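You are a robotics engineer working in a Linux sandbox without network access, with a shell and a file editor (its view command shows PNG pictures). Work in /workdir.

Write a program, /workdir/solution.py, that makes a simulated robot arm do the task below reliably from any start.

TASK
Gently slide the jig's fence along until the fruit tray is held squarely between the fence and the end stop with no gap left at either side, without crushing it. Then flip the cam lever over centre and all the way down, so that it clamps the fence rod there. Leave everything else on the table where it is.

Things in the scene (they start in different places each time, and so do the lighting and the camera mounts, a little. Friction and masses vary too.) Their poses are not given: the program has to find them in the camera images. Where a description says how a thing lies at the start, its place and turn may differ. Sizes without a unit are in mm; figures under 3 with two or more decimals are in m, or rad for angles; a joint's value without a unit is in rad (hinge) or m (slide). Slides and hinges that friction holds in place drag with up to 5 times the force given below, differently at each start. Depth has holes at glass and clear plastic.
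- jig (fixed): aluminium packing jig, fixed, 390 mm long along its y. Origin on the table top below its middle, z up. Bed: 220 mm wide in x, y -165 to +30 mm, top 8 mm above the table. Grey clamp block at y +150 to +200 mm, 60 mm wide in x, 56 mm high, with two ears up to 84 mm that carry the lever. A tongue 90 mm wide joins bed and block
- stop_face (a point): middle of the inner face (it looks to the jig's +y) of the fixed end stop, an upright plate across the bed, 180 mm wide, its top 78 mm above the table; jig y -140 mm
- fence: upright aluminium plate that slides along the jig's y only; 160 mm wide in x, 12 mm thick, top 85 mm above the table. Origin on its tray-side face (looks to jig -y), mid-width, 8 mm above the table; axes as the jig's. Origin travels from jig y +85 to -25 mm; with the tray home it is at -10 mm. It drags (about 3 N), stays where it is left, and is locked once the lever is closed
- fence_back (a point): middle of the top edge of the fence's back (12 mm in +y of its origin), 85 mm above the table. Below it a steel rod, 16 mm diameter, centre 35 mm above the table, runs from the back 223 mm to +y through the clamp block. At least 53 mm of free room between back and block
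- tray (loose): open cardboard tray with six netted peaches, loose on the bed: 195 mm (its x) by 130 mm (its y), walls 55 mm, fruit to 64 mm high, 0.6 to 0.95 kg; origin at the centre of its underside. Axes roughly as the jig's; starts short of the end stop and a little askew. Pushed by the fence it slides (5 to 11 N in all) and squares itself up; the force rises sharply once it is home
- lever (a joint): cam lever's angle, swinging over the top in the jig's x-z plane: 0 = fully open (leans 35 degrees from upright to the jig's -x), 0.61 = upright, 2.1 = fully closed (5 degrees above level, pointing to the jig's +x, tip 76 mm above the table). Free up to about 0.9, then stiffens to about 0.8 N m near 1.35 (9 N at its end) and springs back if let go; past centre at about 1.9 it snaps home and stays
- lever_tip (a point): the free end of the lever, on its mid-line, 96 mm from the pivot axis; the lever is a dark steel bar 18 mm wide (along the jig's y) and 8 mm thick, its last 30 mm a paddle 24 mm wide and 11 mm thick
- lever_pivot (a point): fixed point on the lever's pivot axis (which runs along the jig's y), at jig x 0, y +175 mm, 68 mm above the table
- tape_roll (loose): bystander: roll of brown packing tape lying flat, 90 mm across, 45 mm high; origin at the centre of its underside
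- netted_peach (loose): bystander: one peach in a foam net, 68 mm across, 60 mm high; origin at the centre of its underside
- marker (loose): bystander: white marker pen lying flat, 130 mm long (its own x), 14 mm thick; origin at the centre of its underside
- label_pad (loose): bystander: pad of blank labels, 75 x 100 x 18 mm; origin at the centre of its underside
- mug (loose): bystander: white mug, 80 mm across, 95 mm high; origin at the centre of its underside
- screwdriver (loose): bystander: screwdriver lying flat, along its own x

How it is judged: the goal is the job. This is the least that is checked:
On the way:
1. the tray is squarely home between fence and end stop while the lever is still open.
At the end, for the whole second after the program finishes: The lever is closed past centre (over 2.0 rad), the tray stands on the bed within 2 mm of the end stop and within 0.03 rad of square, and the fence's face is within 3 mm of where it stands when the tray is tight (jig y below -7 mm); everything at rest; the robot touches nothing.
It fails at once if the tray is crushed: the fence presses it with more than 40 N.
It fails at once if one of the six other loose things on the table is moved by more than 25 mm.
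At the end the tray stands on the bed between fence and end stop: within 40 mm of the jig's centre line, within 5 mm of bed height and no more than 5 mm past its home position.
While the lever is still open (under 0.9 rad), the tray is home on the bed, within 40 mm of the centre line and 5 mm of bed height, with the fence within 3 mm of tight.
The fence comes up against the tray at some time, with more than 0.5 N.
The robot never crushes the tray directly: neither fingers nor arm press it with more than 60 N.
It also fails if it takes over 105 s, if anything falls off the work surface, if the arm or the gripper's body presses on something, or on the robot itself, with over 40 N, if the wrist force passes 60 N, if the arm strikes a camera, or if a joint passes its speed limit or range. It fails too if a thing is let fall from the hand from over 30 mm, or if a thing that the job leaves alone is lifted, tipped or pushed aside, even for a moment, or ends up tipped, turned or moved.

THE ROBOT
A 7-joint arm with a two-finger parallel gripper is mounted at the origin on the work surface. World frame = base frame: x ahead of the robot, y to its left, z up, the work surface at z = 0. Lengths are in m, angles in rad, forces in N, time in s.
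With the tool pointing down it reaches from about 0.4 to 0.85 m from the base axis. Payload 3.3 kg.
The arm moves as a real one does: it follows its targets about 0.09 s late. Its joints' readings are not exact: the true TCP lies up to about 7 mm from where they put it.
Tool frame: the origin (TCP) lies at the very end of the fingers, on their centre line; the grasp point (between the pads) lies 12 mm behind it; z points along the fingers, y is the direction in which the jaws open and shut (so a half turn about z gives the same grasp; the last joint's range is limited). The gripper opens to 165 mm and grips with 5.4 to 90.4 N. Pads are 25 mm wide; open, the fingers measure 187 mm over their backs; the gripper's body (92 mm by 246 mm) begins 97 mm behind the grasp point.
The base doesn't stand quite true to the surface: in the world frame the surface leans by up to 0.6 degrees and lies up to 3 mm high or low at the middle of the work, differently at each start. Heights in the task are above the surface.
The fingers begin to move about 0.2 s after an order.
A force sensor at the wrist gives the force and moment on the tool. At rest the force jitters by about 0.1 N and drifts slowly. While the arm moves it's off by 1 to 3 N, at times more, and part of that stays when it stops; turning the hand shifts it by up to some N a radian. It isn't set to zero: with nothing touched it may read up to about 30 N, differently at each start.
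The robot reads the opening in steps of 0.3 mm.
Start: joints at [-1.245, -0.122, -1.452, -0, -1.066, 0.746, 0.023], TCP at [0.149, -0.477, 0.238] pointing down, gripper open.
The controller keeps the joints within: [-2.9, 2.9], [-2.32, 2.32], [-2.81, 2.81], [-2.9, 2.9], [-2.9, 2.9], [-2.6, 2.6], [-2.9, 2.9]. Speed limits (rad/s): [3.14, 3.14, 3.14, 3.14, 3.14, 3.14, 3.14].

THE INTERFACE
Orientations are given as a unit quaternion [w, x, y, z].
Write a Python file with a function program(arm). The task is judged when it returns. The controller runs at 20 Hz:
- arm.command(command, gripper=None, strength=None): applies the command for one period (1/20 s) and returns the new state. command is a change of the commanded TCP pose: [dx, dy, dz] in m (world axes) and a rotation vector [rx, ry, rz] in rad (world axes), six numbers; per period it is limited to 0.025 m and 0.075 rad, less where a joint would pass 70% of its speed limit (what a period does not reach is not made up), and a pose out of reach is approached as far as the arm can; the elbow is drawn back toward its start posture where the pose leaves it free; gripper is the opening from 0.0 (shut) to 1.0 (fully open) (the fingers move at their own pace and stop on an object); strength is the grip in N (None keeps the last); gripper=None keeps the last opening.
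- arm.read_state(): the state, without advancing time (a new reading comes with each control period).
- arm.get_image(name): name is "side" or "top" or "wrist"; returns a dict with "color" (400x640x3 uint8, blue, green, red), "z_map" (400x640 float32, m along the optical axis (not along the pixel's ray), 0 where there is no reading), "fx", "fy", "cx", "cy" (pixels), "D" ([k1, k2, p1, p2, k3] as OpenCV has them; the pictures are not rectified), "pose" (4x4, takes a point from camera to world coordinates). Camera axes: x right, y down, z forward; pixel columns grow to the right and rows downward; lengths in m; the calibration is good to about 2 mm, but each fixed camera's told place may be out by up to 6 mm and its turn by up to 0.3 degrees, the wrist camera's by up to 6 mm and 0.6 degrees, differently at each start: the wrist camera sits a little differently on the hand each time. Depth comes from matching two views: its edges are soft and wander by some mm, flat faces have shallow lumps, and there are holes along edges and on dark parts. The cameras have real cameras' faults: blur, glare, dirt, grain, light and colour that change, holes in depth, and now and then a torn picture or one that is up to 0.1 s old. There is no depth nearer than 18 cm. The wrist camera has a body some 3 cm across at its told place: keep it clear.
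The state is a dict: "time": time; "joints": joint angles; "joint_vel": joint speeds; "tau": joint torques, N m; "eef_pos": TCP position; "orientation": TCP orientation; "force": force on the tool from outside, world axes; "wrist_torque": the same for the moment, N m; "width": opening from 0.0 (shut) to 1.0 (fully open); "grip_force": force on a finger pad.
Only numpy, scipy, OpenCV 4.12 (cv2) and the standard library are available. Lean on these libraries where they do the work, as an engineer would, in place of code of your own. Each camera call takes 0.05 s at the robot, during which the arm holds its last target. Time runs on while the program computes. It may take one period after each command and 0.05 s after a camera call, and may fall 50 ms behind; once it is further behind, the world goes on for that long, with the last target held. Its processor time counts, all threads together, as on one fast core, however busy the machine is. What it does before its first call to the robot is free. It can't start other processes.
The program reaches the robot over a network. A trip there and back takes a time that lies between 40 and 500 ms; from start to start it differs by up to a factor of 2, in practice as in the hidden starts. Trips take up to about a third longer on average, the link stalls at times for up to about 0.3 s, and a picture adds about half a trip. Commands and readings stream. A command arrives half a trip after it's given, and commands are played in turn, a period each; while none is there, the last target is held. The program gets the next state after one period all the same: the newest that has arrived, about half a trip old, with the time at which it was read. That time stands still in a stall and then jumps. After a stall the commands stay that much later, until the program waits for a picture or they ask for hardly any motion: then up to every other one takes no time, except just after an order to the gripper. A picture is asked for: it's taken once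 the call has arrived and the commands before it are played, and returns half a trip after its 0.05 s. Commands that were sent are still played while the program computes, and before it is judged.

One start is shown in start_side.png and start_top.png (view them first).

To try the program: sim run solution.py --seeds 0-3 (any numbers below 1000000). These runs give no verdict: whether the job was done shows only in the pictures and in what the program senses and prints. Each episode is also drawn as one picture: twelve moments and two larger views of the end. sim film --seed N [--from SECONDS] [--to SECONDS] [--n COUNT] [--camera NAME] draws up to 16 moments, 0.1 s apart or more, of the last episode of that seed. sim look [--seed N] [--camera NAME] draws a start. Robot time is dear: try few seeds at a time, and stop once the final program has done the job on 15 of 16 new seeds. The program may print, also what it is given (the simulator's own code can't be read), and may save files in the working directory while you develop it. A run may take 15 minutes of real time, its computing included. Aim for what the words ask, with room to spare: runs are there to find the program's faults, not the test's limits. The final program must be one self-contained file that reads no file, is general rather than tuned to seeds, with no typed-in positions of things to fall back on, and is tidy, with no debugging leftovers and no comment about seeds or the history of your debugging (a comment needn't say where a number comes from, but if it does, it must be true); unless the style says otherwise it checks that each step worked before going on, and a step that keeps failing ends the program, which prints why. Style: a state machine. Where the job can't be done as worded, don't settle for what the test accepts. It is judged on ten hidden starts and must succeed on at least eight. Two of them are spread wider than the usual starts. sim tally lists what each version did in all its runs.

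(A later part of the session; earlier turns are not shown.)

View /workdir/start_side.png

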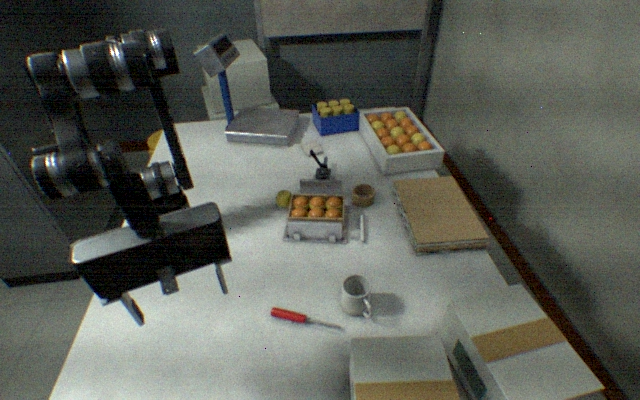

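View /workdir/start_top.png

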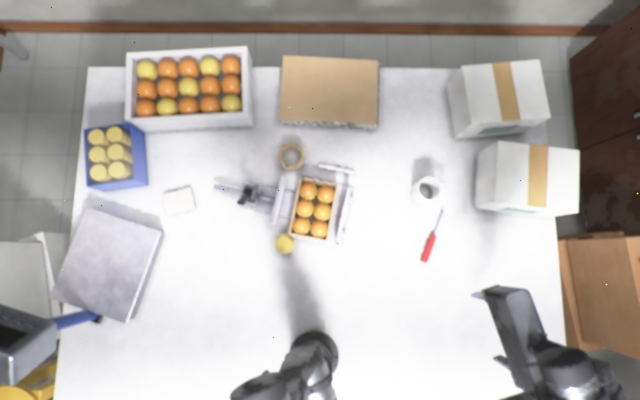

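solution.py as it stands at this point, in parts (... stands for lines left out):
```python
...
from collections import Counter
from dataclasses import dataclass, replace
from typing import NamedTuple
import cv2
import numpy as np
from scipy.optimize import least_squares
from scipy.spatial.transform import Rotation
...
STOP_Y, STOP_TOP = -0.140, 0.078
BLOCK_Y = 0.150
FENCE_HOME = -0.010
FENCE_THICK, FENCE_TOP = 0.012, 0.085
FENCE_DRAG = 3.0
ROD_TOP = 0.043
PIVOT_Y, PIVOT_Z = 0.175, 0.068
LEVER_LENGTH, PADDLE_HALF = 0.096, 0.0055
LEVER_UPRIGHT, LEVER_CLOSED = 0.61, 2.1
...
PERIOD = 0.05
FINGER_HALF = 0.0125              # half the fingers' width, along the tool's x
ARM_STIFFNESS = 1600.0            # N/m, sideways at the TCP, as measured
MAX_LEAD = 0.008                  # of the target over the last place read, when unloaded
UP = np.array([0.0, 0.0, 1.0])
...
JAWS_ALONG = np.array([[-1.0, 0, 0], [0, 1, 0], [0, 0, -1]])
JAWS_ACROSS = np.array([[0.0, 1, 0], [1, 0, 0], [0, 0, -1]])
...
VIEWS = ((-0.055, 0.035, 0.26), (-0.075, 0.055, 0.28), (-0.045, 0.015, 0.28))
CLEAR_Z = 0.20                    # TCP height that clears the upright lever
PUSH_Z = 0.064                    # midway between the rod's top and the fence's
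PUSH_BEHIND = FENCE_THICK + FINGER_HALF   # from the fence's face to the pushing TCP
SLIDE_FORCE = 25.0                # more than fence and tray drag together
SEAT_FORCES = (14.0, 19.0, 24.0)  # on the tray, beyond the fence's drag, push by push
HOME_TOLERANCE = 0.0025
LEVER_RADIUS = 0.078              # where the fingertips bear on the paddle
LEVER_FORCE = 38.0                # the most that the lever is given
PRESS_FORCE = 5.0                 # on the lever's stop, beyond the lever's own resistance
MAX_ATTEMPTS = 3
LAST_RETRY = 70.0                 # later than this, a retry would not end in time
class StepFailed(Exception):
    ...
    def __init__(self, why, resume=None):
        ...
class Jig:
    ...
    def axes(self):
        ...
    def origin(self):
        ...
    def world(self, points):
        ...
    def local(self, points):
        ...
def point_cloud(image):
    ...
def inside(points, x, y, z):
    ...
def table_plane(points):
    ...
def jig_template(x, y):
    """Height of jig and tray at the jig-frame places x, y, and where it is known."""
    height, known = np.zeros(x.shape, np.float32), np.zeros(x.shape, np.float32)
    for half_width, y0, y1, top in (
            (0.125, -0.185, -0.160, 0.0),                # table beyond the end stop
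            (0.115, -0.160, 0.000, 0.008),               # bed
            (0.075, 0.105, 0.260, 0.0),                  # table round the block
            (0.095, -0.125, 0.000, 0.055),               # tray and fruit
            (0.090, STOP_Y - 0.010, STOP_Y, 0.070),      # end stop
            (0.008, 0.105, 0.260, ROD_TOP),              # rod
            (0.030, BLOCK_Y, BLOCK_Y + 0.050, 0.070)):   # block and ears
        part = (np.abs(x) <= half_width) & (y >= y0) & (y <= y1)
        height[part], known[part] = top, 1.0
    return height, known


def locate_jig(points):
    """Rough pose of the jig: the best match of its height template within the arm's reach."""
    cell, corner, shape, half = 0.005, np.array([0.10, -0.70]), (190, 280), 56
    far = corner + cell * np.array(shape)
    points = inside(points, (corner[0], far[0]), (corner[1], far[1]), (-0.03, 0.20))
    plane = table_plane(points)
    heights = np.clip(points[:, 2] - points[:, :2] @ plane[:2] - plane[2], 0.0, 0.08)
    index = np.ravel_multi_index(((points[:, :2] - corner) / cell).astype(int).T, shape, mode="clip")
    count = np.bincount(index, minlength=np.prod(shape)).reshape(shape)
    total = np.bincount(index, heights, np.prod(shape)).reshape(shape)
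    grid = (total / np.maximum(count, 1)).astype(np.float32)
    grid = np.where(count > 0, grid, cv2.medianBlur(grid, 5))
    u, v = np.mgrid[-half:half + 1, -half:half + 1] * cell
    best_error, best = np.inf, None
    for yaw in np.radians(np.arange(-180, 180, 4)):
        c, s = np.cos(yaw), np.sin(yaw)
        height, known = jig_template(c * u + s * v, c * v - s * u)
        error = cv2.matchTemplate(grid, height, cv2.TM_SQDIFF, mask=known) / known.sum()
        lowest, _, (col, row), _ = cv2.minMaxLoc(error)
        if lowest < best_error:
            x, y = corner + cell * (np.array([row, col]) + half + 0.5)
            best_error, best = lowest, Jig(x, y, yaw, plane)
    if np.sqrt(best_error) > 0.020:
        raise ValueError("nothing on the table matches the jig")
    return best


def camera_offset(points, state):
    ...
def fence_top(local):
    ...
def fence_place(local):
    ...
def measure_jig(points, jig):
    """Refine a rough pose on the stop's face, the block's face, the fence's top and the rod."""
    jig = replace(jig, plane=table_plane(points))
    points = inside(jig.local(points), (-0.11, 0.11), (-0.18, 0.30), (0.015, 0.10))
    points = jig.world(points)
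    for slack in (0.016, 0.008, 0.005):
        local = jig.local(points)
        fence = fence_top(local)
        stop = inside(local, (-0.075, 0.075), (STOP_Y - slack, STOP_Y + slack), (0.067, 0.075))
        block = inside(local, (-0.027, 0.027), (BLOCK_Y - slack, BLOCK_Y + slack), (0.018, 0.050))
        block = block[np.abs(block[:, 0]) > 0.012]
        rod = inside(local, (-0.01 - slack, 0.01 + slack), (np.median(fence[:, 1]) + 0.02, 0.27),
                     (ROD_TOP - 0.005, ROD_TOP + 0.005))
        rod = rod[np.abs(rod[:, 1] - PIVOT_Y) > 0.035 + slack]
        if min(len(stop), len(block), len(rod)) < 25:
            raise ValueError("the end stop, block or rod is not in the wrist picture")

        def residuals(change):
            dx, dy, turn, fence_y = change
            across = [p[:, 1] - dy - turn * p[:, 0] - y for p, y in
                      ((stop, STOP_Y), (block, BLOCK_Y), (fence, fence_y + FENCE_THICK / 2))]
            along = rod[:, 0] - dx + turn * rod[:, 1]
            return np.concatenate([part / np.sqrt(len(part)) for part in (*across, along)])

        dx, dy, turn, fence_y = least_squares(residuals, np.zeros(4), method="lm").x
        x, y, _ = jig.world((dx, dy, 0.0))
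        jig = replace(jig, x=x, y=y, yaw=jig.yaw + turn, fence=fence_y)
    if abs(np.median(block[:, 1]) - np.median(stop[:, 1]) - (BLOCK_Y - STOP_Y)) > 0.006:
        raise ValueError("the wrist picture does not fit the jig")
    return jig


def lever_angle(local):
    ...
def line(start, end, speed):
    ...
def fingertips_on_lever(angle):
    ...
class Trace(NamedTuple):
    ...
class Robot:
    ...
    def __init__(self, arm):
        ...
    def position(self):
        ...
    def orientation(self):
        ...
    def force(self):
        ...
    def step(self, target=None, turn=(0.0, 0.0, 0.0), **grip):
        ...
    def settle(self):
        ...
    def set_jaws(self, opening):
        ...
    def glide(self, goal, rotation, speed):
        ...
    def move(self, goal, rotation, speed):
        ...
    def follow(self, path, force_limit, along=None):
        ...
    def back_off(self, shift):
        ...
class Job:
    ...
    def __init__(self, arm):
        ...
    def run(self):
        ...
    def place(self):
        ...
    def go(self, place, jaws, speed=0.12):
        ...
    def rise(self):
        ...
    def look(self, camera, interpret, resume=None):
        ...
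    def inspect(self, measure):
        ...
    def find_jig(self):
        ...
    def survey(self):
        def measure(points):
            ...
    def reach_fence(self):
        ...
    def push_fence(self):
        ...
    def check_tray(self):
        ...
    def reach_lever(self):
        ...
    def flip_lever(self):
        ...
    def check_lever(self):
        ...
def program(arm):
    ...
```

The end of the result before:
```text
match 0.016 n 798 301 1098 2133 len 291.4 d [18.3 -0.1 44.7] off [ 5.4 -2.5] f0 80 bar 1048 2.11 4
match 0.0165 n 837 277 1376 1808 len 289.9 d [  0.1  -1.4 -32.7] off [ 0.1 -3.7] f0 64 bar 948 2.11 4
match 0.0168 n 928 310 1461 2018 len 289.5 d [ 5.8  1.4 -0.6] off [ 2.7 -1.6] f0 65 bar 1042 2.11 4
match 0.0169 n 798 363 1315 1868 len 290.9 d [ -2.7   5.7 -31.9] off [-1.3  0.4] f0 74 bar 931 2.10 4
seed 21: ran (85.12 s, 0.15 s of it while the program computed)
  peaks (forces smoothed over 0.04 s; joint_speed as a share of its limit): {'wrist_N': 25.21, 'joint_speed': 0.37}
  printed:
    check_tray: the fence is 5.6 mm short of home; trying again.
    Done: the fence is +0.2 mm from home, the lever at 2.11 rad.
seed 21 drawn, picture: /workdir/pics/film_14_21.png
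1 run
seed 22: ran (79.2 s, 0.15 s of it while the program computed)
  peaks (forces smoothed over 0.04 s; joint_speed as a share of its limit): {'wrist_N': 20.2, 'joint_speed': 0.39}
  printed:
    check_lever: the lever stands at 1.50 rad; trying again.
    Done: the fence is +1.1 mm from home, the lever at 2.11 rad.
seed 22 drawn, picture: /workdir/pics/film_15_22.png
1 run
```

```bash
cd /workdir; cat > t3.py <<'E'
import pickle,glob,numpy as np
src=open('solution.py').read().replace("        lowest, _, (col","        E.append(np.sqrt(np.abs(error)))\n        lowest, _, (col")
exec(src)
rng=np.random.default_rng(0)
for f in sorted(glob.glob('old/r_*')):
    E=[];L=pickle.load(open(f,'rb')); j=locate_jig(point_cloud(L['im'][0][1])); E=np.array(E)
    a,r,c=np.unravel_index(E.argmin(),E.shape); b=E.min(); E[max(a-6,0):a+7,max(r-10,0):r+11,max(c-10,0):c+11]=1
    P=point_cloud(L['im'][1][1]); k=measure_jig(P,j); out=[]
    for i in range(12):
        d=rng.uniform(-1,1,3)*(.022,.016,.07)
        try:
            m=measure_jig(P,replace(k,x=k.x+d[0],y=k.y+d[1],yaw=k.yaw+d[2])); out.append('%.1f'%(1e3*max(abs(m.x-k.x),abs(m.y-k.y),.15*abs(m.yaw-k.yaw),abs(m.fence-k.fence))))
        except ValueError: out.append('X')
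    print('%.4f %.4f'%(b,E.min()),out)
E
python3 t3.py
```

```text
0.0160 0.0225 ['0.0', '0.0', '0.0', '0.0', '0.0', '0.0', '0.0', '0.0', '0.0', '0.0', '0.0', '0.0']
0.0166 0.0220 ['0.0', '0.0', '0.0', '0.0', 'X', '0.0', '0.0', '0.0', '0.0', '0.0', '0.0', '0.0']
0.0160 0.0225 ['0.0', '0.0', '0.0', '0.0', '0.0', '0.0', 'X', '0.1', '0.0', '0.0', '0.0', '0.0']
0.0152 0.0226 ['0.0', '0.0', '0.0', '0.0', '0.0', '0.0', '0.0', '0.0', '0.0', '0.0', '0.0', '0.0']
0.0160 0.0216 ['0.0', '0.0', '0.0', '0.0', '0.0', '0.0', '0.0', '0.0', '0.0', '0.0', '0.0', '0.0']
0.0165 0.0224 ['0.0', '0.0', '0.0', '0.0', '0.0', '0.0', '0.0', '0.0', '0.0', '0.0', '0.0', '0.0']
0.0168 0.0227 ['0.0', '0.0', '0.0', '0.0', '0.0', '0.0', '0.0', '0.0', 'X', '0.0', '0.0', '0.0']
0.0169 0.0223 ['0.0', '0.0', '0.0', '0.0', '0.0', '0.0', '0.0', '0.0', '0.0', '0.0', '0.0', '0.0']
```

```bash
cd /workdir; python3 - <<'E'
s=open('solution.py').read()
i=s.index('    for half_width, y0, y1, top in ('); k=s.index('    return height, known')
s=s[:i]+'''    for x0, x1, y0, y1, top in (                         # symmetric about x = 0
            (0.000, 0.125, -0.200, -0.165, 0.0),         # table beyond the end stop
            (0.120, 0.160, -0.200, -0.020, 0.0),         # table beside the bed
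            (0.045, 0.080, 0.115, 0.260, 0.0),           # table beside the block
            (0.000, 0.080, -0.105, -0.005, 0.055),       # tray and fruit
            (0.000, 0.085, STOP_Y - 0.010, STOP_Y, 0.060),       # end stop, blurred
            (0.000, 0.006, 0.105, 0.260, 0.035),                 # rod, blurred
            (0.000, 0.025, BLOCK_Y, BLOCK_Y + 0.050, 0.070)):    # block and ears
        part = (np.abs(x) >= x0) & (np.abs(x) <= x1) & (y >= y0) & (y <= y1)
        height[part], known[part] = top, 1.0
'''+s[k:]
s=s.replace("for slack in (0.016, 0.008, 0.005)","for slack in (0.024, 0.014, 0.008, 0.005)")
open('solution.py','w').write(s)
E
sed -i "s/print('%.4f %.4f'%(b,E.min()),out)/print('%.4f %.4f'%(b,E.min()),np.round(np.array([k.x-j.x,k.y-j.y,k.yaw-j.yaw])*1e3),out)/" t3.py; python3 t3.py
```

```text
0.0097 0.0170 [-6. -2. -3.] ['0.0', '0.0', '0.0', '0.0', '0.0', '0.0', '0.0', '0.0', '0.0', '0.0', '0.0', '0.0']
0.0097 0.0165 [  1.  -2. -26.] ['0.0', '0.0', '0.0', '0.0', '0.0', '0.0', '0.0', '0.0', '0.0', '0.0', '0.0', '0.0']
0.0097 0.0170 [-6. -2. -0.] ['0.0', '0.0', '0.0', '0.0', '0.0', '0.0', '0.0', '0.0', '0.0', '0.0', '0.0', '0.0']
0.0098 0.0174 [ -5.  10. -54.] ['0.0', '0.0', '0.0', '0.0', '0.0', '0.0', '0.0', '0.0', '0.0', '0.0', '0.0', '0.0']
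0.0096 0.0170 [12. -1. 45.] ['0.0', '0.0', '0.0', '0.0', '0.0', '0.0', '0.0', '0.0', '0.0', '0.0', '0.0', '0.0']
0.0106 0.0191 [  1.  -5. -33.] ['0.0', '0.0', '0.0', '0.0', '0.0', '0.0', '0.0', '0.0', '0.0', '0.0', '0.0', '0.0']
0.0101 0.0188 [ 3. -1. -1.] ['0.0', '0.0', '0.0', '0.0', '0.0', '0.0', '0.0', '0.0', '0.0', '0.0', '0.0', '0.0']
0.0102 0.0182 [  4.   6. -32.] ['0.0', '0.0', '0.0', '0.0', '0.0', '0.0', '0.0', '0.0', '0.0', '0.0', '0.0', '0.0']
```

```bash
cd /workdir; sed -i 's/np.sqrt(best_error) > 0.020/np.sqrt(best_error) > 0.016/; s/cell, corner, shape, half = 0.005, np.array(\[0.10, -0.70\]), (190, 280), 56/cell, corner, shape, half = 0.005, np.array([0.05, -0.70]), (200, 280), 56/' solution.py; cat solution.py; sim run solution.py --seeds 100-107
```

```text
"""Slide the jig's fence up to the fruit tray, then close the cam lever.

The top camera finds the jig and the wrist camera measures it. The shut fingers
push the fence until the force says that the tray is home, then sweep the lever
over and press it down. Both results are checked in wrist pictures.
Lengths are in m, angles in rad, forces in N, times in s.
"""
from collections import Counter
from dataclasses import dataclass, replace
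from typing import NamedTuple

import cv2
import numpy as np
from scipy.optimize import least_squares
from scipy.spatial.transform import Rotation

# The jig, in its own frame.
STOP_Y, STOP_TOP = -0.140, 0.078
BLOCK_Y = 0.150
FENCE_HOME = -0.010
FENCE_THICK, FENCE_TOP = 0.012, 0.085
FENCE_DRAG = 3.0
ROD_TOP = 0.043
PIVOT_Y, PIVOT_Z = 0.175, 0.068
LEVER_LENGTH, PADDLE_HALF = 0.096, 0.0055
LEVER_UPRIGHT, LEVER_CLOSED = 0.61, 2.1

# The robot.
PERIOD = 0.05
FINGER_HALF = 0.0125              # half the fingers' width, along the tool's x
ARM_STIFFNESS = 1600.0            # N/m, sideways at the TCP, as measured
MAX_LEAD = 0.008                  # of the target over the last place read, when unloaded
UP = np.array([0.0, 0.0, 1.0])

# Tool axes (columns) in the jig's frame. Jaws along the jig give the wrist camera
# its widest view of it; jaws across keep the gripper's body from over the lever.
JAWS_ALONG = np.array([[-1.0, 0, 0], [0, 1, 0], [0, 0, -1]])
JAWS_ACROSS = np.array([[0.0, 1, 0], [1, 0, 0], [0, 0, -1]])

# The plan. VIEWS are TCP places from which the wrist camera sees the whole jig.
VIEWS = ((-0.055, 0.035, 0.26), (-0.075, 0.055, 0.28), (-0.045, 0.015, 0.28))
CLEAR_Z = 0.20                    # TCP height that clears the upright lever
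PUSH_Z = 0.064                    # midway between the rod's top and the fence's
PUSH_BEHIND = FENCE_THICK + FINGER_HALF   # from the fence's face to the pushing TCP
SLIDE_FORCE = 25.0                # more than fence and tray drag together
SEAT_FORCES = (14.0, 19.0, 24.0)  # on the tray, beyond the fence's drag, push by push
HOME_TOLERANCE = 0.0025
LEVER_RADIUS = 0.078              # where the fingertips bear on the paddle
LEVER_FORCE = 38.0                # the most that the lever is given
PRESS_FORCE = 5.0                 # on the lever's stop, beyond the lever's own resistance
MAX_ATTEMPTS = 3
LAST_RETRY = 70.0                 # later than this, a retry would not end in time


class StepFailed(Exception):
    """A step did not work; `resume` is the state to try again from (None: give up)."""

    def __init__(self, why, resume=None):
        super().__init__(why)
        self.resume = resume


# ---------------------------------------------------------------- perception

@dataclass
class Jig:
    """The jig's pose on the table plane z = plane . (x, y, 1), and the fence's place."""
    x: float
    y: float
    yaw: float
    plane: np.ndarray
    fence: float = np.nan

    @property
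    def axes(self):
        normal = np.array([-self.plane[0], -self.plane[1], 1.0])
        lean = Rotation.align_vectors(normal / np.linalg.norm(normal), UP)[0]
        return (lean * Rotation.from_euler("z", self.yaw)).as_matrix()

    @property
    def origin(self):
        return np.array([self.x, self.y, self.plane @ (self.x, self.y, 1.0)])

    def world(self, points):
        return self.origin + np.asarray(points) @ self.axes.T

    def local(self, points):
        return (points - self.origin) @ self.axes


def point_cloud(image):
    """World points of all pixels that have a depth reading."""
    rows, cols = np.nonzero(image["z_map"] > 0)
    if len(rows) < 1000:
        return np.empty((0, 3))
    matrix = np.array([[image["fx"], 0, image["cx"]], [0, image["fy"], image["cy"]], [0, 0, 1.0]])
    pixels = np.c_[cols, rows].astype(float)[:, None]
    rays = cv2.undistortPoints(pixels, matrix, np.asarray(image["D"], float))[:, 0]
    points = np.c_[rays, np.ones(len(rays))] * image["z_map"][rows, cols, None]
    pose = np.asarray(image["pose"])
    return points @ pose[:3, :3].T + pose[:3, 3]


def inside(points, x, y, z):
    """The points within a box, given as a (low, high) pair for each axis."""
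    low, high = np.transpose([x, y, z])
    return points[np.all((points > low) & (points < high), axis=1)]


def table_plane(points):
    near = points[np.abs(points[:, 2]) < 0.025][::5]
    if len(near) < 500:
        raise ValueError("the table is not in the depth picture")
    basis = np.c_[near[:, :2], np.ones(len(near))]
    plane = np.array([0.0, 0.0, np.median(near[:, 2])])
    for tolerance in (0.008, 0.005, 0.003, 0.003):
        keep = np.abs(basis @ plane - near[:, 2]) < tolerance
        plane = np.linalg.lstsq(basis[keep], near[keep, 2], rcond=None)[0]
    return plane


def jig_template(x, y):
    """Height of jig and tray at the jig-frame places x, y, and where it is known."""
    height, known = np.zeros(x.shape, np.float32), np.zeros(x.shape, np.float32)
    for x0, x1, y0, y1, top in (                         # symmetric about x = 0
            (0.000, 0.125, -0.200, -0.165, 0.0),         # table beyond the end stop
            (0.120, 0.160, -0.200, -0.020, 0.0),         # table beside the bed
            (0.045, 0.080, 0.115, 0.260, 0.0),           # table beside the block
            (0.000, 0.080, -0.105, -0.005, 0.055),       # tray and fruit
            (0.000, 0.085, STOP_Y - 0.010, STOP_Y, 0.060),       # end stop, blurred
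            (0.000, 0.006, 0.105, 0.260, 0.035),                 # rod, blurred
            (0.000, 0.025, BLOCK_Y, BLOCK_Y + 0.050, 0.070)):    # block and ears
        part = (np.abs(x) >= x0) & (np.abs(x) <= x1) & (y >= y0) & (y <= y1)
        height[part], known[part] = top, 1.0
    return height, known


def locate_jig(points):
    """Rough pose of the jig: the best match of its height template within the arm's reach."""
    cell, corner, shape, half = 0.005, np.array([0.05, -0.70]), (200, 280), 56
    far = corner + cell * np.array(shape)
    points = inside(points, (corner[0], far[0]), (corner[1], far[1]), (-0.03, 0.20))
    plane = table_plane(points)
    heights = np.clip(points[:, 2] - points[:, :2] @ plane[:2] - plane[2], 0.0, 0.08)
    index = np.ravel_multi_index(((points[:, :2] - corner) / cell).astype(int).T, shape, mode="clip")
    count = np.bincount(index, minlength=np.prod(shape)).reshape(shape)
    total = np.bincount(index, heights, np.prod(shape)).reshape(shape)
    grid = (total / np.maximum(count, 1)).astype(np.float32)
    grid = np.where(count > 0, grid, cv2.medianBlur(grid, 5))
    u, v = np.mgrid[-half:half + 1, -half:half + 1] * cell
    best_error, best = np.inf, None
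    for yaw in np.radians(np.arange(-180, 180, 4)):
        c, s = np.cos(yaw), np.sin(yaw)
        height, known = jig_template(c * u + s * v, c * v - s * u)
        error = cv2.matchTemplate(grid, height, cv2.TM_SQDIFF, mask=known) / known.sum()
        lowest, _, (col, row), _ = cv2.minMaxLoc(error)
        if lowest < best_error:
            x, y = corner + cell * (np.array([row, col]) + half + 0.5)
            best_error, best = lowest, Jig(x, y, yaw, plane)
    if np.sqrt(best_error) > 0.016:
        raise ValueError("nothing on the table matches the jig")
    return best


def camera_offset(points, state):
    """How far the wrist picture is displaced sideways (tool frame), judged by the open fingers."""
    hand = Rotation.from_quat(state["orientation"], scalar_first=True).as_matrix()
    tool = (points[points[:, 2] > state["eef_pos"][2] - 0.01] - state["eef_pos"]) @ hand
    left = inside(tool, (-0.03, 0.03), (0.065, 0.11), (-0.035, -0.008))
    right = inside(tool, (-0.03, 0.03), (-0.11, -0.065), (-0.035, -0.008))
    if min(len(left), len(right)) < 200:
        raise ValueError("the fingers are not in the wrist picture")
    near_side = np.percentile(np.r_[left[:, 0], right[:, 0]], 5)
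    middle = (np.percentile(left[:, 1], 25) + np.percentile(right[:, 1], 75)) / 2
    return np.array([near_side + FINGER_HALF, middle, 0.0])


def fence_top(local):
    """Those jig-frame points that lie on the top of the fence."""
    top = inside(local, (-0.07, 0.07), (-0.03, 0.115), (FENCE_TOP - 0.006, FENCE_TOP + 0.008))
    if len(top) < 150:
        raise ValueError("the fence is not in the wrist picture")
    return top[np.abs(top[:, 1] - np.median(top[:, 1])) < 0.012]


def fence_place(local):
    """The jig y of the fence's face."""
    return np.mean(fence_top(local)[:, 1]) - FENCE_THICK / 2


def measure_jig(points, jig):
    """Refine a rough pose on the stop's face, the block's face, the fence's top and the rod."""
    jig = replace(jig, plane=table_plane(points))
    points = inside(jig.local(points), (-0.11, 0.11), (-0.18, 0.30), (0.015, 0.10))
    points = jig.world(points)
    for slack in (0.024, 0.014, 0.008, 0.005):
        local = jig.local(points)
        fence = fence_top(local)
        stop = inside(local, (-0.075, 0.075), (STOP_Y - slack, STOP_Y + slack), (0.067, 0.075))
        block = inside(local, (-0.027, 0.027), (BLOCK_Y - slack, BLOCK_Y + slack), (0.018, 0.050))
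        block = block[np.abs(block[:, 0]) > 0.012]
        rod = inside(local, (-0.01 - slack, 0.01 + slack), (np.median(fence[:, 1]) + 0.02, 0.27),
                     (ROD_TOP - 0.005, ROD_TOP + 0.005))
        rod = rod[np.abs(rod[:, 1] - PIVOT_Y) > 0.035 + slack]
        if min(len(stop), len(block), len(rod)) < 25:
            raise ValueError("the end stop, block or rod is not in the wrist picture")

        def residuals(change):
            dx, dy, turn, fence_y = change
            across = [p[:, 1] - dy - turn * p[:, 0] - y for p, y in
                      ((stop, STOP_Y), (block, BLOCK_Y), (fence, fence_y + FENCE_THICK / 2))]
            along = rod[:, 0] - dx + turn * rod[:, 1]
            return np.concatenate([part / np.sqrt(len(part)) for part in (*across, along)])

        dx, dy, turn, fence_y = least_squares(residuals, np.zeros(4), method="lm").x
        x, y, _ = jig.world((dx, dy, 0.0))
        jig = replace(jig, x=x, y=y, yaw=jig.yaw + turn, fence=fence_y)
    if abs(np.median(block[:, 1]) - np.median(stop[:, 1]) - (BLOCK_Y - STOP_Y)) > 0.006:
        raise ValueError("the wrist picture does not fit the jig")
    return jig


def lever_angle(local):
    """The lever's angle, from the jig-frame points on the upper side of its paddle."""
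    near = inside(local, (-0.11, 0.11), (PIVOT_Y - 0.008, PIVOT_Y + 0.008), (0.06, 0.18))
    x, z = near[:, 0], near[:, 2] - PIVOT_Z
    radius = np.hypot(x, z)
    bar = (radius > 0.05) & (radius < LEVER_LENGTH - 0.004)
    if bar.sum() < 30:
        raise ValueError("the lever is not in the wrist picture")
    lean = np.arctan2(x[bar], z[bar])
    return LEVER_UPRIGHT + np.median(lean + np.sign(lean) * PADDLE_HALF / radius[bar])


# -------------------------------------------------------------------- motion

def line(start, end, speed):
    """Points one period apart along a straight line."""
    count = max(1, int(np.ceil(np.linalg.norm(np.subtract(end, start)) / (speed * PERIOD))))
    return np.linspace(start, end, count + 1)[1:]


def fingertips_on_lever(angle):
    """Jig-frame TCP place at which the fingers hold the lever at `angle` from behind."""
    lean = angle - LEVER_UPRIGHT
    s, c = np.sin(lean), np.cos(lean)
    if lean < 0:    # the lever leans towards the fingers: its tip rests on their side
        x, z = LEVER_LENGTH * s, LEVER_LENGTH * c - (LEVER_LENGTH - LEVER_RADIUS)
    else:           # the fingers' leading edge rests on the paddle
        x, z = LEVER_RADIUS * s, LEVER_RADIUS * c + PADDLE_HALF * s
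    return np.array([x - PADDLE_HALF * c - FINGER_HALF, PIVOT_Y, PIVOT_Z + z])


class Trace(NamedTuple):
    """Whether the force stopped a guarded move, and what was read on the way."""
    stopped: bool
    places: np.ndarray
    forces: np.ndarray


class Robot:
    """Keeps track of the commanded pose and moves it with an eye on the force."""

    def __init__(self, arm):
        self.arm = arm
        self.state = arm.read_state()
        self.target = self.position
        self.rotation = self.orientation
        self.force_zero = np.array(self.state["force"])

    @property
    def position(self):
        return np.array(self.state["eef_pos"])

    @property
    def orientation(self):
        return Rotation.from_quat(self.state["orientation"], scalar_first=True)

    @property
    def force(self):
        return self.state["force"] - self.force_zero

    def step(self, target=None, turn=(0.0, 0.0, 0.0), **grip):
        target = self.target if target is None else np.array(target)
        self.state = self.arm.command(np.r_[target - self.target, turn], **grip)
        self.target = target
        self.rotation = Rotation.from_rotvec(turn) * self.rotation

    def settle(self):
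        """In free space: come to rest, zero the force and take the pose read as the one commanded."""
        readings = [self.state]
        for _ in range(70):
            self.step()
            if self.state["time"] > readings[-1]["time"]:
                readings.append(self.state)
            recent = readings[-5:]
            still = np.ptp([r["eef_pos"] for r in recent], axis=0).max() < 3e-4
            if len(readings) >= 14 and still and np.linalg.norm(self.position - self.target) < 0.004:
                break
        self.force_zero = np.mean([r["force"] for r in recent], axis=0)
        self.target, self.rotation = self.position, self.orientation

    def set_jaws(self, opening):
        self.step(gripper=opening, strength=60.0)
        for _ in range(60):
            if abs(self.state["width"] - opening) < 0.02:
                return
            self.step()
        raise StepFailed("the jaws do not move as ordered")

    def glide(self, goal, rotation, speed):
        """A smooth straight move through free space."""
        start, turn = self.target, (rotation * self.rotation.inv()).as_rotvec()
        seconds = max(np.linalg.norm(goal - start) / speed, np.linalg.norm(turn) / 0.7, 0.5)
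        shares = (1 - np.cos(np.linspace(0, np.pi, int(seconds / PERIOD) + 1))) / 2
        for before, share in zip(shares, shares[1:]):
            self.step(start + share * (goal - start), (share - before) * turn)
            if np.linalg.norm(self.force) > 20.0:
                raise StepFailed("the hand met something on a free move")

    def move(self, goal, rotation, speed):
        """Glide to a pose, make up for what the arm fell short, and come to rest there."""
        for _ in range(3):
            self.glide(goal, rotation, speed)
            self.settle()
            if (np.linalg.norm(self.position - goal) < 0.002
                    and (rotation * self.orientation.inv()).magnitude() < 0.02):
                return
        raise StepFailed(f"the arm does not reach {np.round(goal, 3)}")

    def follow(self, path, force_limit, along=None):
        """Follow a path until the force (its part `along` a direction, if given) passes a limit.

        The target leads the last place read by no more than the force read bends
        the arm, plus MAX_LEAD. That bounds the overshoot however slow the link is.
        """
        places, forces = [], []
        for point in path:
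            for _ in range(80):
                load = np.linalg.norm(self.force)
                places.append(self.position)
                forces.append(load if along is None else self.force @ along)
                if forces[-1] > force_limit:
                    return Trace(True, np.array(places), np.array(forces))
                if np.linalg.norm(point - self.position) < MAX_LEAD + load / ARM_STIFFNESS:
                    break
                self.step()
            else:
                raise StepFailed("the arm does not follow its path")
            self.step(point)
        return Trace(False, np.array(places), np.array(forces))

    def back_off(self, shift):
        """Take the load off a contact and stand clear of it by `shift`."""
        for point in line(self.target, self.position + shift, 0.02):
            self.step(point)
        self.settle()


# ------------------------------------------------------------- state machine

class Job:
    """Each state is a method that returns the next state or raises StepFailed."""

    def __init__(self, arm):
        self.robot = Robot(arm)
        self.failures = Counter()
        self.jig = None
        self.view = None
        self.camera_offset = None
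        self.drag = FENCE_DRAG

    def run(self):
        state = self.find_jig
        while state is not None:
            name = state.__name__
            try:
                state = state()
            except StepFailed as failure:
                self.failures[name] += 1
                if (failure.resume is None or self.failures[name] >= MAX_ATTEMPTS
                        or self.robot.state["time"] > LAST_RETRY):
                    print(f"Gave up in {name}: {failure}.")
                    return
                print(f"{name}: {failure}; trying again.")
                state = failure.resume

    # Helpers. Places are in the jig's frame.

    def place(self):
        return self.jig.local(self.robot.position)

    def go(self, place, jaws, speed=0.12):
        self.robot.move(self.jig.world(place), Rotation.from_matrix(self.jig.axes @ jaws), speed)

    def rise(self):
        self.robot.glide(self.jig.world((*self.place()[:2], CLEAR_Z)), self.robot.rotation, 0.10)

    def look(self, camera, interpret, resume=None):
        """Interpret a depth picture, taking another if it makes no sense."""
        for _ in range(MAX_ATTEMPTS):
            try:
                return interpret(point_cloud(self.robot.arm.get_image(camera)))
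            except ValueError as error:
                why = str(error)
        raise StepFailed(why, resume)

    def inspect(self, measure):
        """Apply `measure` to the wrist camera's jig-frame points, corrected as in the survey."""
        offset = self.robot.orientation.apply(self.camera_offset)
        return self.look("wrist", lambda points: measure(self.jig.local(points - offset)))

    # States.

    def find_jig(self):
        self.robot.settle()
        self.jig = self.look("top", locate_jig)
        return self.survey

    def survey(self):
        def measure(points):
            offset = camera_offset(points, self.robot.state)
            return measure_jig(points - self.robot.orientation.apply(offset), self.jig), offset

        self.view = VIEWS[self.failures["survey"]]
        self.robot.set_jaws(1.0)
        self.go(self.view, JAWS_ALONG, speed=0.18)
        self.jig, self.camera_offset = self.look("wrist", measure, self.survey)
        return self.reach_fence

    def reach_fence(self):
        """Lower the shut fingers into the room between the fence and the block."""
        robot, jig = self.robot, self.jig
        y = jig.fence + PUSH_BEHIND + 0.012
        robot.set_jaws(0.0)
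        self.go((0.0, y, CLEAR_Z), JAWS_ACROSS)
        self.go((0.0, y, FENCE_TOP + 0.02), JAWS_ACROSS)
        if robot.follow(line(robot.target, jig.world((0.0, y, PUSH_Z)), 0.02), 8.0).stopped:
            robot.back_off(0.015 * UP)
            self.rise()
            raise StepFailed("the fingers met something behind the fence", self.survey)
        robot.settle()
        return self.push_fence

    def push_fence(self):
        """Slide the fence most of the way, then creep on until the force rises."""
        robot, jig = self.robot, self.jig
        back = jig.axes[:, 1]
        home = jig.world((0.0, FENCE_HOME + PUSH_BEHIND, PUSH_Z))
        earlier_pushes = self.failures["check_tray"]
        slide = robot.follow(line(robot.target, home + 0.006 * back, 0.009), SLIDE_FORCE, back)
        sliding = jig.local(slide.places)[:, 1] < jig.fence + PUSH_BEHIND - 0.004
        if earlier_pushes == 0 and sliding.sum() >= 10:
            self.drag = np.percentile(slide.forces[sliding], 20)
        seat_force = self.drag + SEAT_FORCES[earlier_pushes]
        seat = robot.follow(line(robot.target, home - 0.025 * back, 0.003), seat_force, back)
        robot.back_off(0.010 * back)
        self.rise()
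        if not seat.stopped:
            raise StepFailed("the fence did not come up against the tray")
        return self.check_tray

    def check_tray(self):
        """The fence is felt to be tight and seen to be home only if the tray is square at the stop."""
        self.go(self.view, JAWS_ALONG)
        self.jig.fence = self.inspect(fence_place)
        gap = self.jig.fence - FENCE_HOME
        if gap > HOME_TOLERANCE:
            raise StepFailed(f"the fence is {1000 * gap:.1f} mm short of home", self.reach_fence)
        if gap < -2 * HOME_TOLERANCE:
            raise StepFailed(f"the fence is {-1000 * gap:.1f} mm past home")
        return self.reach_lever

    def reach_lever(self):
        """Lower the shut fingers on the open side of the lever."""
        start = fingertips_on_lever(0.0) - (0.012, 0.0, 0.0)
        self.go((*start[:2], CLEAR_Z), JAWS_ALONG)
        self.go(start, JAWS_ALONG, speed=0.06)
        return self.flip_lever

    def flip_lever(self):
        """Sweep the lever over centre, then press it gently onto its stop."""
        robot, jig = self.robot, self.jig
        arc = jig.world([fingertips_on_lever(a) for a in np.arange(0.0, 1.92, 0.25 * PERIOD)])
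        sweep = robot.follow(np.vstack([line(robot.target, arc[0], 0.02), arc]), LEVER_FORCE)
        if not sweep.stopped:
            press_force = min(max(robot.force @ UP, 5.0) + PRESS_FORCE, LEVER_FORCE)
            below = jig.world(fingertips_on_lever(LEVER_CLOSED) - 0.018 * UP)
            robot.follow(line(robot.target, below, 0.004), press_force, UP)
        robot.back_off(0.015 * UP)
        self.rise()
        return self.check_lever

    def check_lever(self):
        self.go(self.view, JAWS_ALONG)
        angle, fence = self.inspect(lambda local: (lever_angle(local), fence_place(local)))
        gap = fence - FENCE_HOME
        if angle < LEVER_CLOSED - 0.07:
            raise StepFailed(f"the lever stands at {angle:.2f} rad", self.reach_lever)
        if gap > HOME_TOLERANCE:
            raise StepFailed(f"the fence is clamped {1000 * gap:.1f} mm short of home")
        print(f"Done: the fence is {1000 * gap:+.1f} mm from home, the lever at {angle:.2f} rad.")
        return None


def program(arm):
    Job(arm).run()
seed 100: ran (64.07 s, 0.18 s of it while the program computed)
  peaks (forces smoothed over 0.04 s; joint_speed as a share of its limit): {'wrist_N': 21.69, 'joint_speed': 0.37}
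  printed:
    Done: the fence is +0.2 mm from home, the lever at 2.11 rad.
seed 101: ran (66.81 s, 0.41 s of it while the program computed)
  peaks (forces smoothed over 0.04 s; joint_speed as a share of its limit): {'wrist_N': 24.32, 'joint_speed': 0.38}
  printed:
    Done: the fence is +0.5 mm from home, the lever at 2.11 rad.
seed 102: ran (61.81 s, 0.42 s of it while the program computed)
  peaks (forces smoothed over 0.04 s; joint_speed as a share of its limit): {'wrist_N': 19.39, 'joint_speed': 0.37}
  printed:
    Done: the fence is +0.5 mm from home, the lever at 2.11 rad.
seed 103: ran (59.45 s, 0.4 s of it while the program computed)
  peaks (forces smoothed over 0.04 s; joint_speed as a share of its limit): {'wrist_N': 19.45, 'joint_speed': 0.38}
  printed:
    Done: the fence is +0.6 mm from home, the lever at 2.11 rad.
seed 104: ran (62.07 s, 0.12 s of it while the program computed)
  peaks (forces smoothed over 0.04 s; joint_speed as a share of its limit): {'wrist_N': 19.24, 'joint_speed': 0.38}
  printed:
    Done: the fence is +0.6 mm from home, the lever at 2.11 rad.
seed 105: ran (69.48 s, 0.18 s of it while the program computed)
  peaks (forces smoothed over 0.04 s; joint_speed as a share of its limit): {'wrist_N': 24.28, 'joint_speed': 0.38}
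  printed:
    Done: the fence is +0.4 mm from home, the lever at 2.11 rad.
seed 106: ran (68.25 s, 0.21 s of it while the program computed)
  peaks (forces smoothed over 0.04 s; joint_speed as a share of its limit): {'wrist_N': 22.87, 'joint_speed': 0.38}
  printed:
    Done: the fence is +0.5 mm from home, the lever at 2.11 rad.
seed 107: ran (66.83 s, 0.18 s of it while the program computed)
  peaks (forces smoothed over 0.04 s; joint_speed as a share of its limit): {'wrist_N': 21.23, 'joint_speed': 0.39}
  printed:
    Done: the fence is +1.0 mm from home, the lever at 2.11 rad.
seed 100 drawn, picture: /workdir/pics/film_23_100.png
seed 101 drawn, picture: /workdir/pics/film_23_101.png
seed 102 drawn, picture: /workdir/pics/film_23_102.png
seed 103 drawn, picture: /workdir/pics/film_23_103.png
seed 104 drawn, picture: /workdir/pics/film_23_104.png
seed 105 drawn, picture: /workdir/pics/film_23_105.png
seed 106 drawn, picture: /workdir/pics/film_23_106.png
seed 107 drawn, picture: /workdir/pics/film_23_107.png
8 run
```

```bash
cd /workdir; sed -i 's/^STOP_Y, STOP_TOP = -0.140, 0.078/STOP_Y = -0.140/' solution.py; grep -c STOP_TOP solution.py; sim run solution.py --seeds 108-115 | grep -v -e printed -e drawn; python3 -c "
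import cv2,numpy as np,glob
T=[];S=[]
for s in range(100,116):
    im=cv2.imread(glob.glob(f'pics/film_*_{s}.png')[0])
    T.append(cv2.resize(im[675:,:600],(480,360),interpolation=cv2.INTER_AREA))
    a=im[0:225,0:300][70:210,100:260]; b=im[450:675,900:1200][70:210,100:260]
    S.append(cv2.resize(np.hstack([a,b]),(480,210),interpolation=cv2.INTER_CUBIC))
for n,A in (('m',T),('m2',S)): cv2.imwrite(n+'.png',np.vstack([np.hstack(A[i:i+4]) for i in range(0,16,4)]))"; sim tally
```

View /workdir/m.png

View /workdir/m2.png

```text
0
seed 108: ran (60.15 s, 0.17 s of it while the program computed)
  peaks (forces smoothed over 0.04 s; joint_speed as a share of its limit): {'wrist_N': 19.56, 'joint_speed': 0.37}
    Done: the fence is +0.2 mm from home, the lever at 2.10 rad.
seed 109: ran (60.45 s, 0.12 s of it while the program computed)
  peaks (forces smoothed over 0.04 s; joint_speed as a share of its limit): {'wrist_N': 20.66, 'joint_speed': 0.39}
    Done: the fence is +0.6 mm from home, the lever at 2.11 rad.
seed 110: ran (67.48 s, 0.17 s of it while the program computed)
  peaks (forces smoothed over 0.04 s; joint_speed as a share of its limit): {'wrist_N': 19.39, 'joint_speed': 0.38}
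    Done: the fence is -0.2 mm from home, the lever at 2.11 rad.
seed 111: ran (66.39 s, 0.17 s of it while the program computed)
  peaks (forces smoothed over 0.04 s; joint_speed as a share of its limit): {'wrist_N': 20.26, 'joint_speed': 0.38}
    Done: the fence is +0.7 mm from home, the lever at 2.11 rad.
seed 112: ran (63.46 s, 0.17 s of it while the program computed)
  peaks (forces smoothed over 0.04 s; joint_speed as a share of its limit): {'wrist_N': 20.97, 'joint_speed': 0.39}
    Done: the fence is +0.7 mm from home, the lever at 2.10 rad.
seed 113: ran (59.1 s, 0.2 s of it while the program computed)
  peaks (forces smoothed over 0.04 s; joint_speed as a share of its limit): {'wrist_N': 22.24, 'joint_speed': 0.39}
    Done: the fence is +0.1 mm from home, the lever at 2.11 rad.
seed 114: ran (63.26 s, 0.14 s of it while the program computed)
  peaks (forces smoothed over 0.04 s; joint_speed as a share of its limit): {'wrist_N': 19.48, 'joint_speed': 0.4}
    Done: the fence is +0.6 mm from home, the lever at 2.11 rad.
seed 115: ran (65.52 s, 0.16 s of it while the program computed)
  peaks (forces smoothed over 0.04 s; joint_speed as a share of its limit): {'wrist_N': 19.31, 'joint_speed': 0.39}
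    Done: the fence is +0.4 mm from home, the lever at 2.12 rad.
8 run
version 1, p0.py: 1 runs, on seeds 1; peak wrist force 0 N, highest fall 0 mm, largest shift of a thing to be left alone 0 mm
version 2, p1.py: 3 runs, on seeds 1-3; peak wrist force 3 N, highest fall 0 mm, largest shift of a thing to be left alone 0 mm
version 3, dev.py: 2 runs, on seeds 1-2; peak wrist force 17 N, highest fall 0 mm, largest shift of a thing to be left alone 0 mm
version 4, dev.py: 2 runs, on seeds 2-3; peak wrist force 21 N, highest fall 0 mm, largest shift of a thing to be left alone 0 mm
version 5, p2.py: 1 runs, on seeds 1; peak wrist force 2 N, highest fall 0 mm, largest shift of a thing to be left alone 0 mm
version 6, dev.py: 4 runs, on seeds 11-14; peak wrist force 32 N, highest fall 0 mm, largest shift of a thing to be left alone 0 mm
version 7, f1.py: 1 runs, on seeds 21; peak wrist force 25 N, highest fall 0 mm, largest shift of a thing to be left alone 0 mm
version 8, f2.py: 1 runs, on seeds 22; peak wrist force 20 N, highest fall 0 mm, largest shift of a thing to be left alone 0 mm
version 9, solution.py: 8 runs, on seeds 100-107; peak wrist force 24 N, highest fall 0 mm, largest shift of a thing to be left alone 0 mm
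version 10, solution.py as it stands: 8 runs, on seeds 108-115; peak wrist force 22 N, highest fall 0 mm, largest shift of a thing to be left alone 0 mm
```

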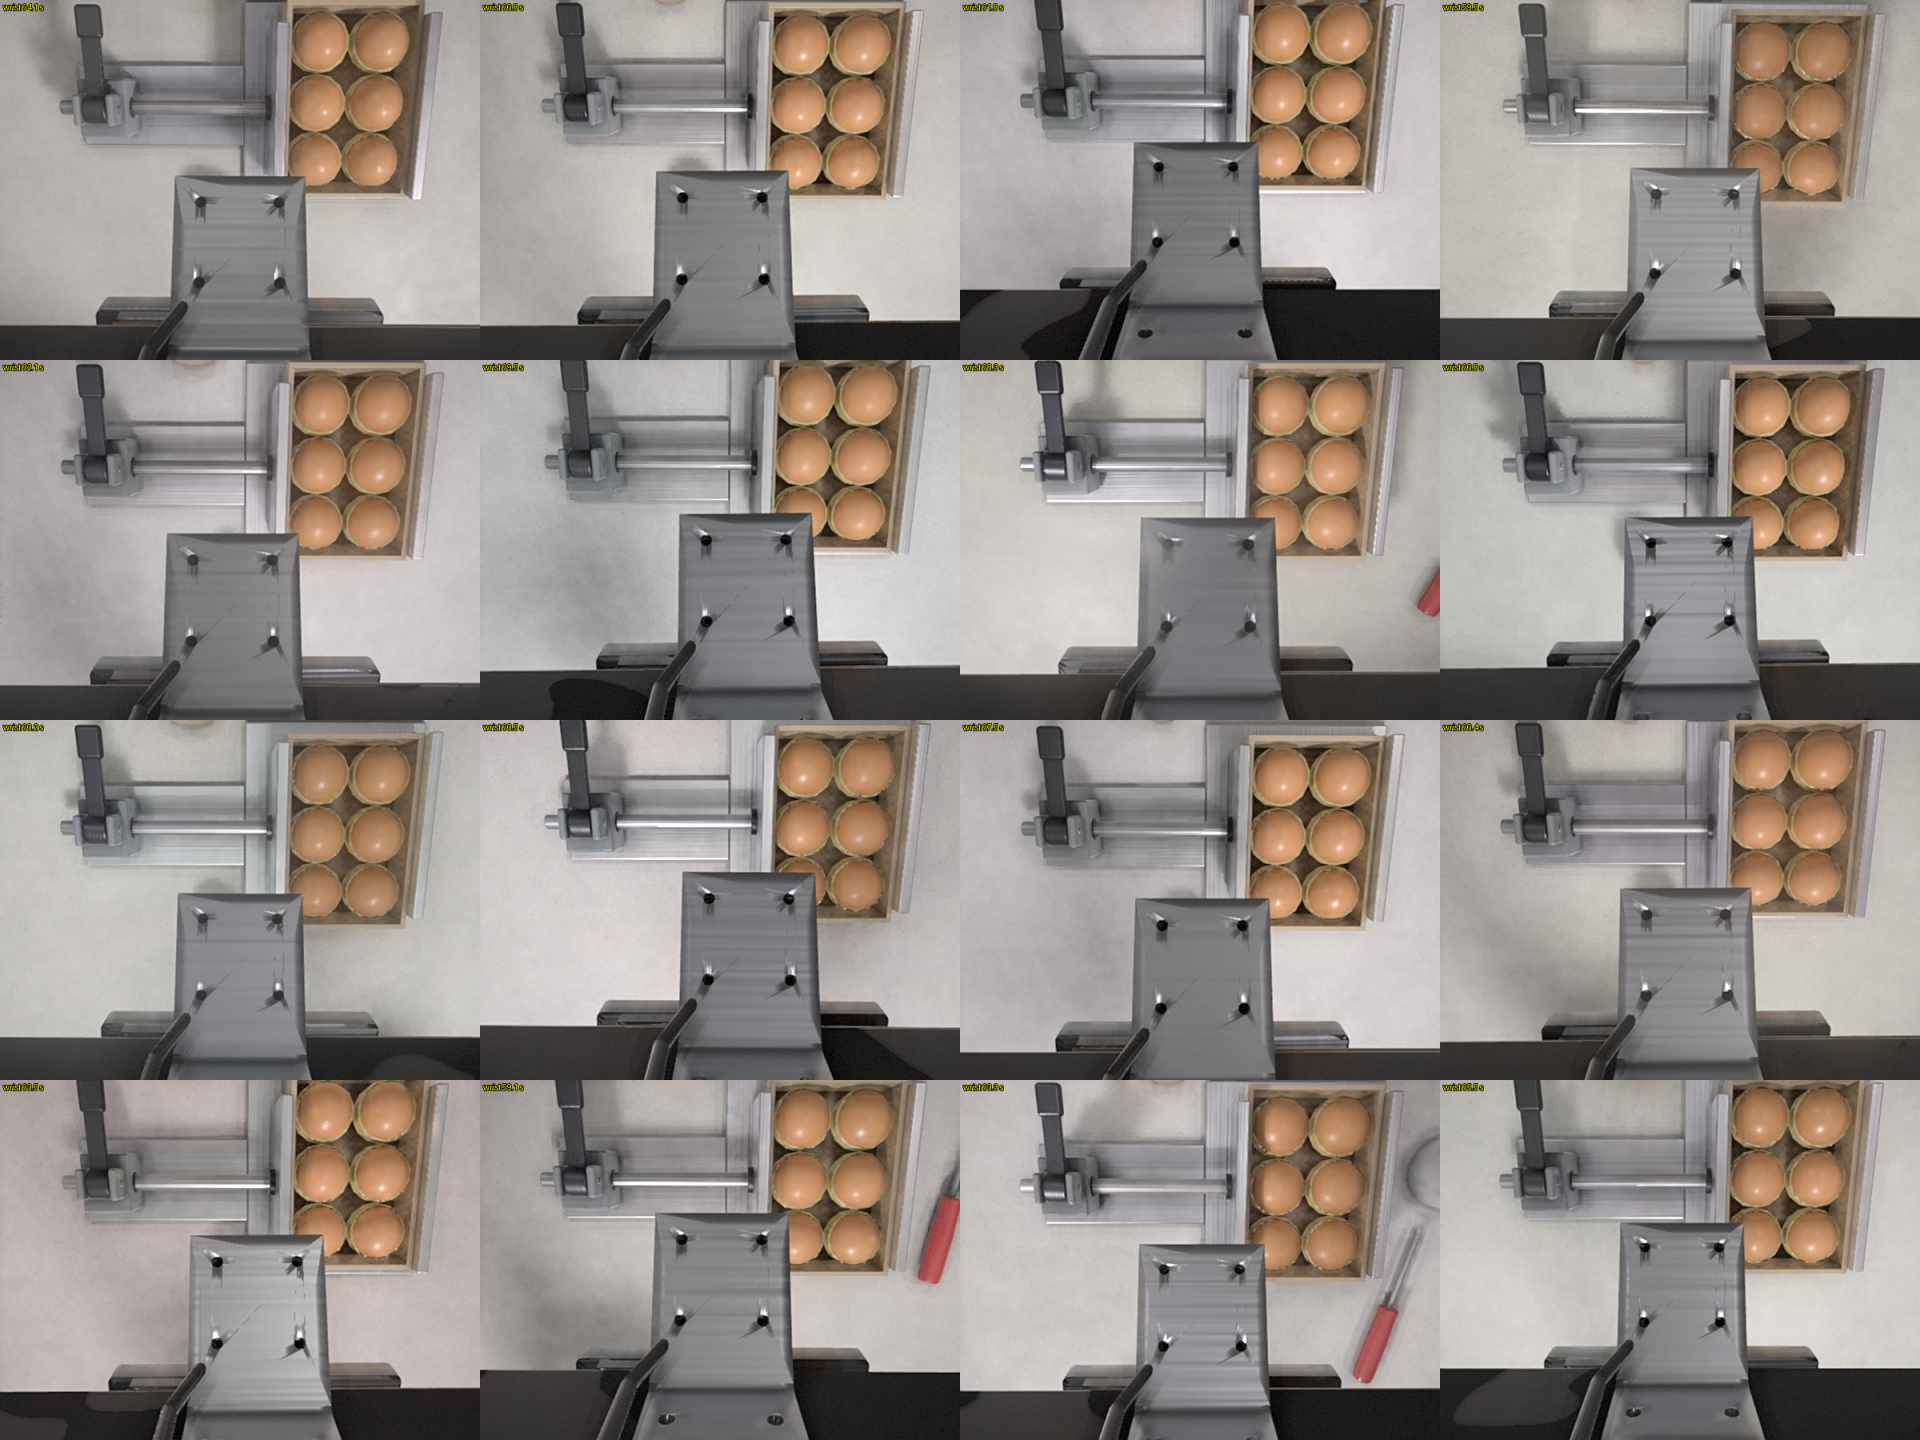

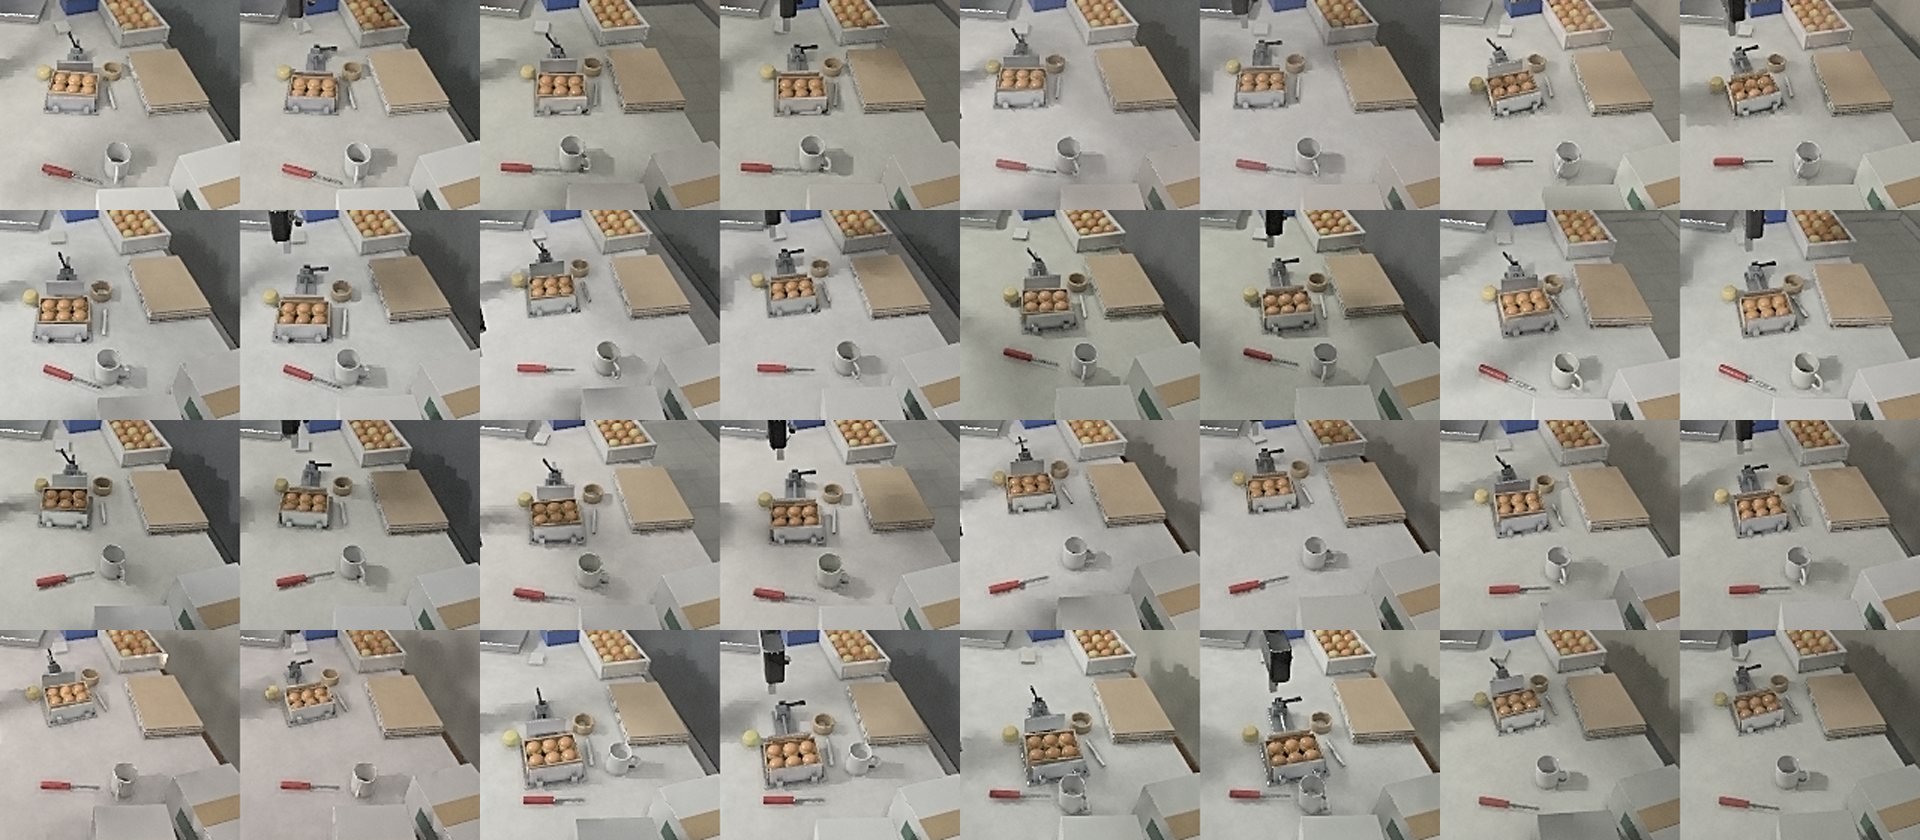

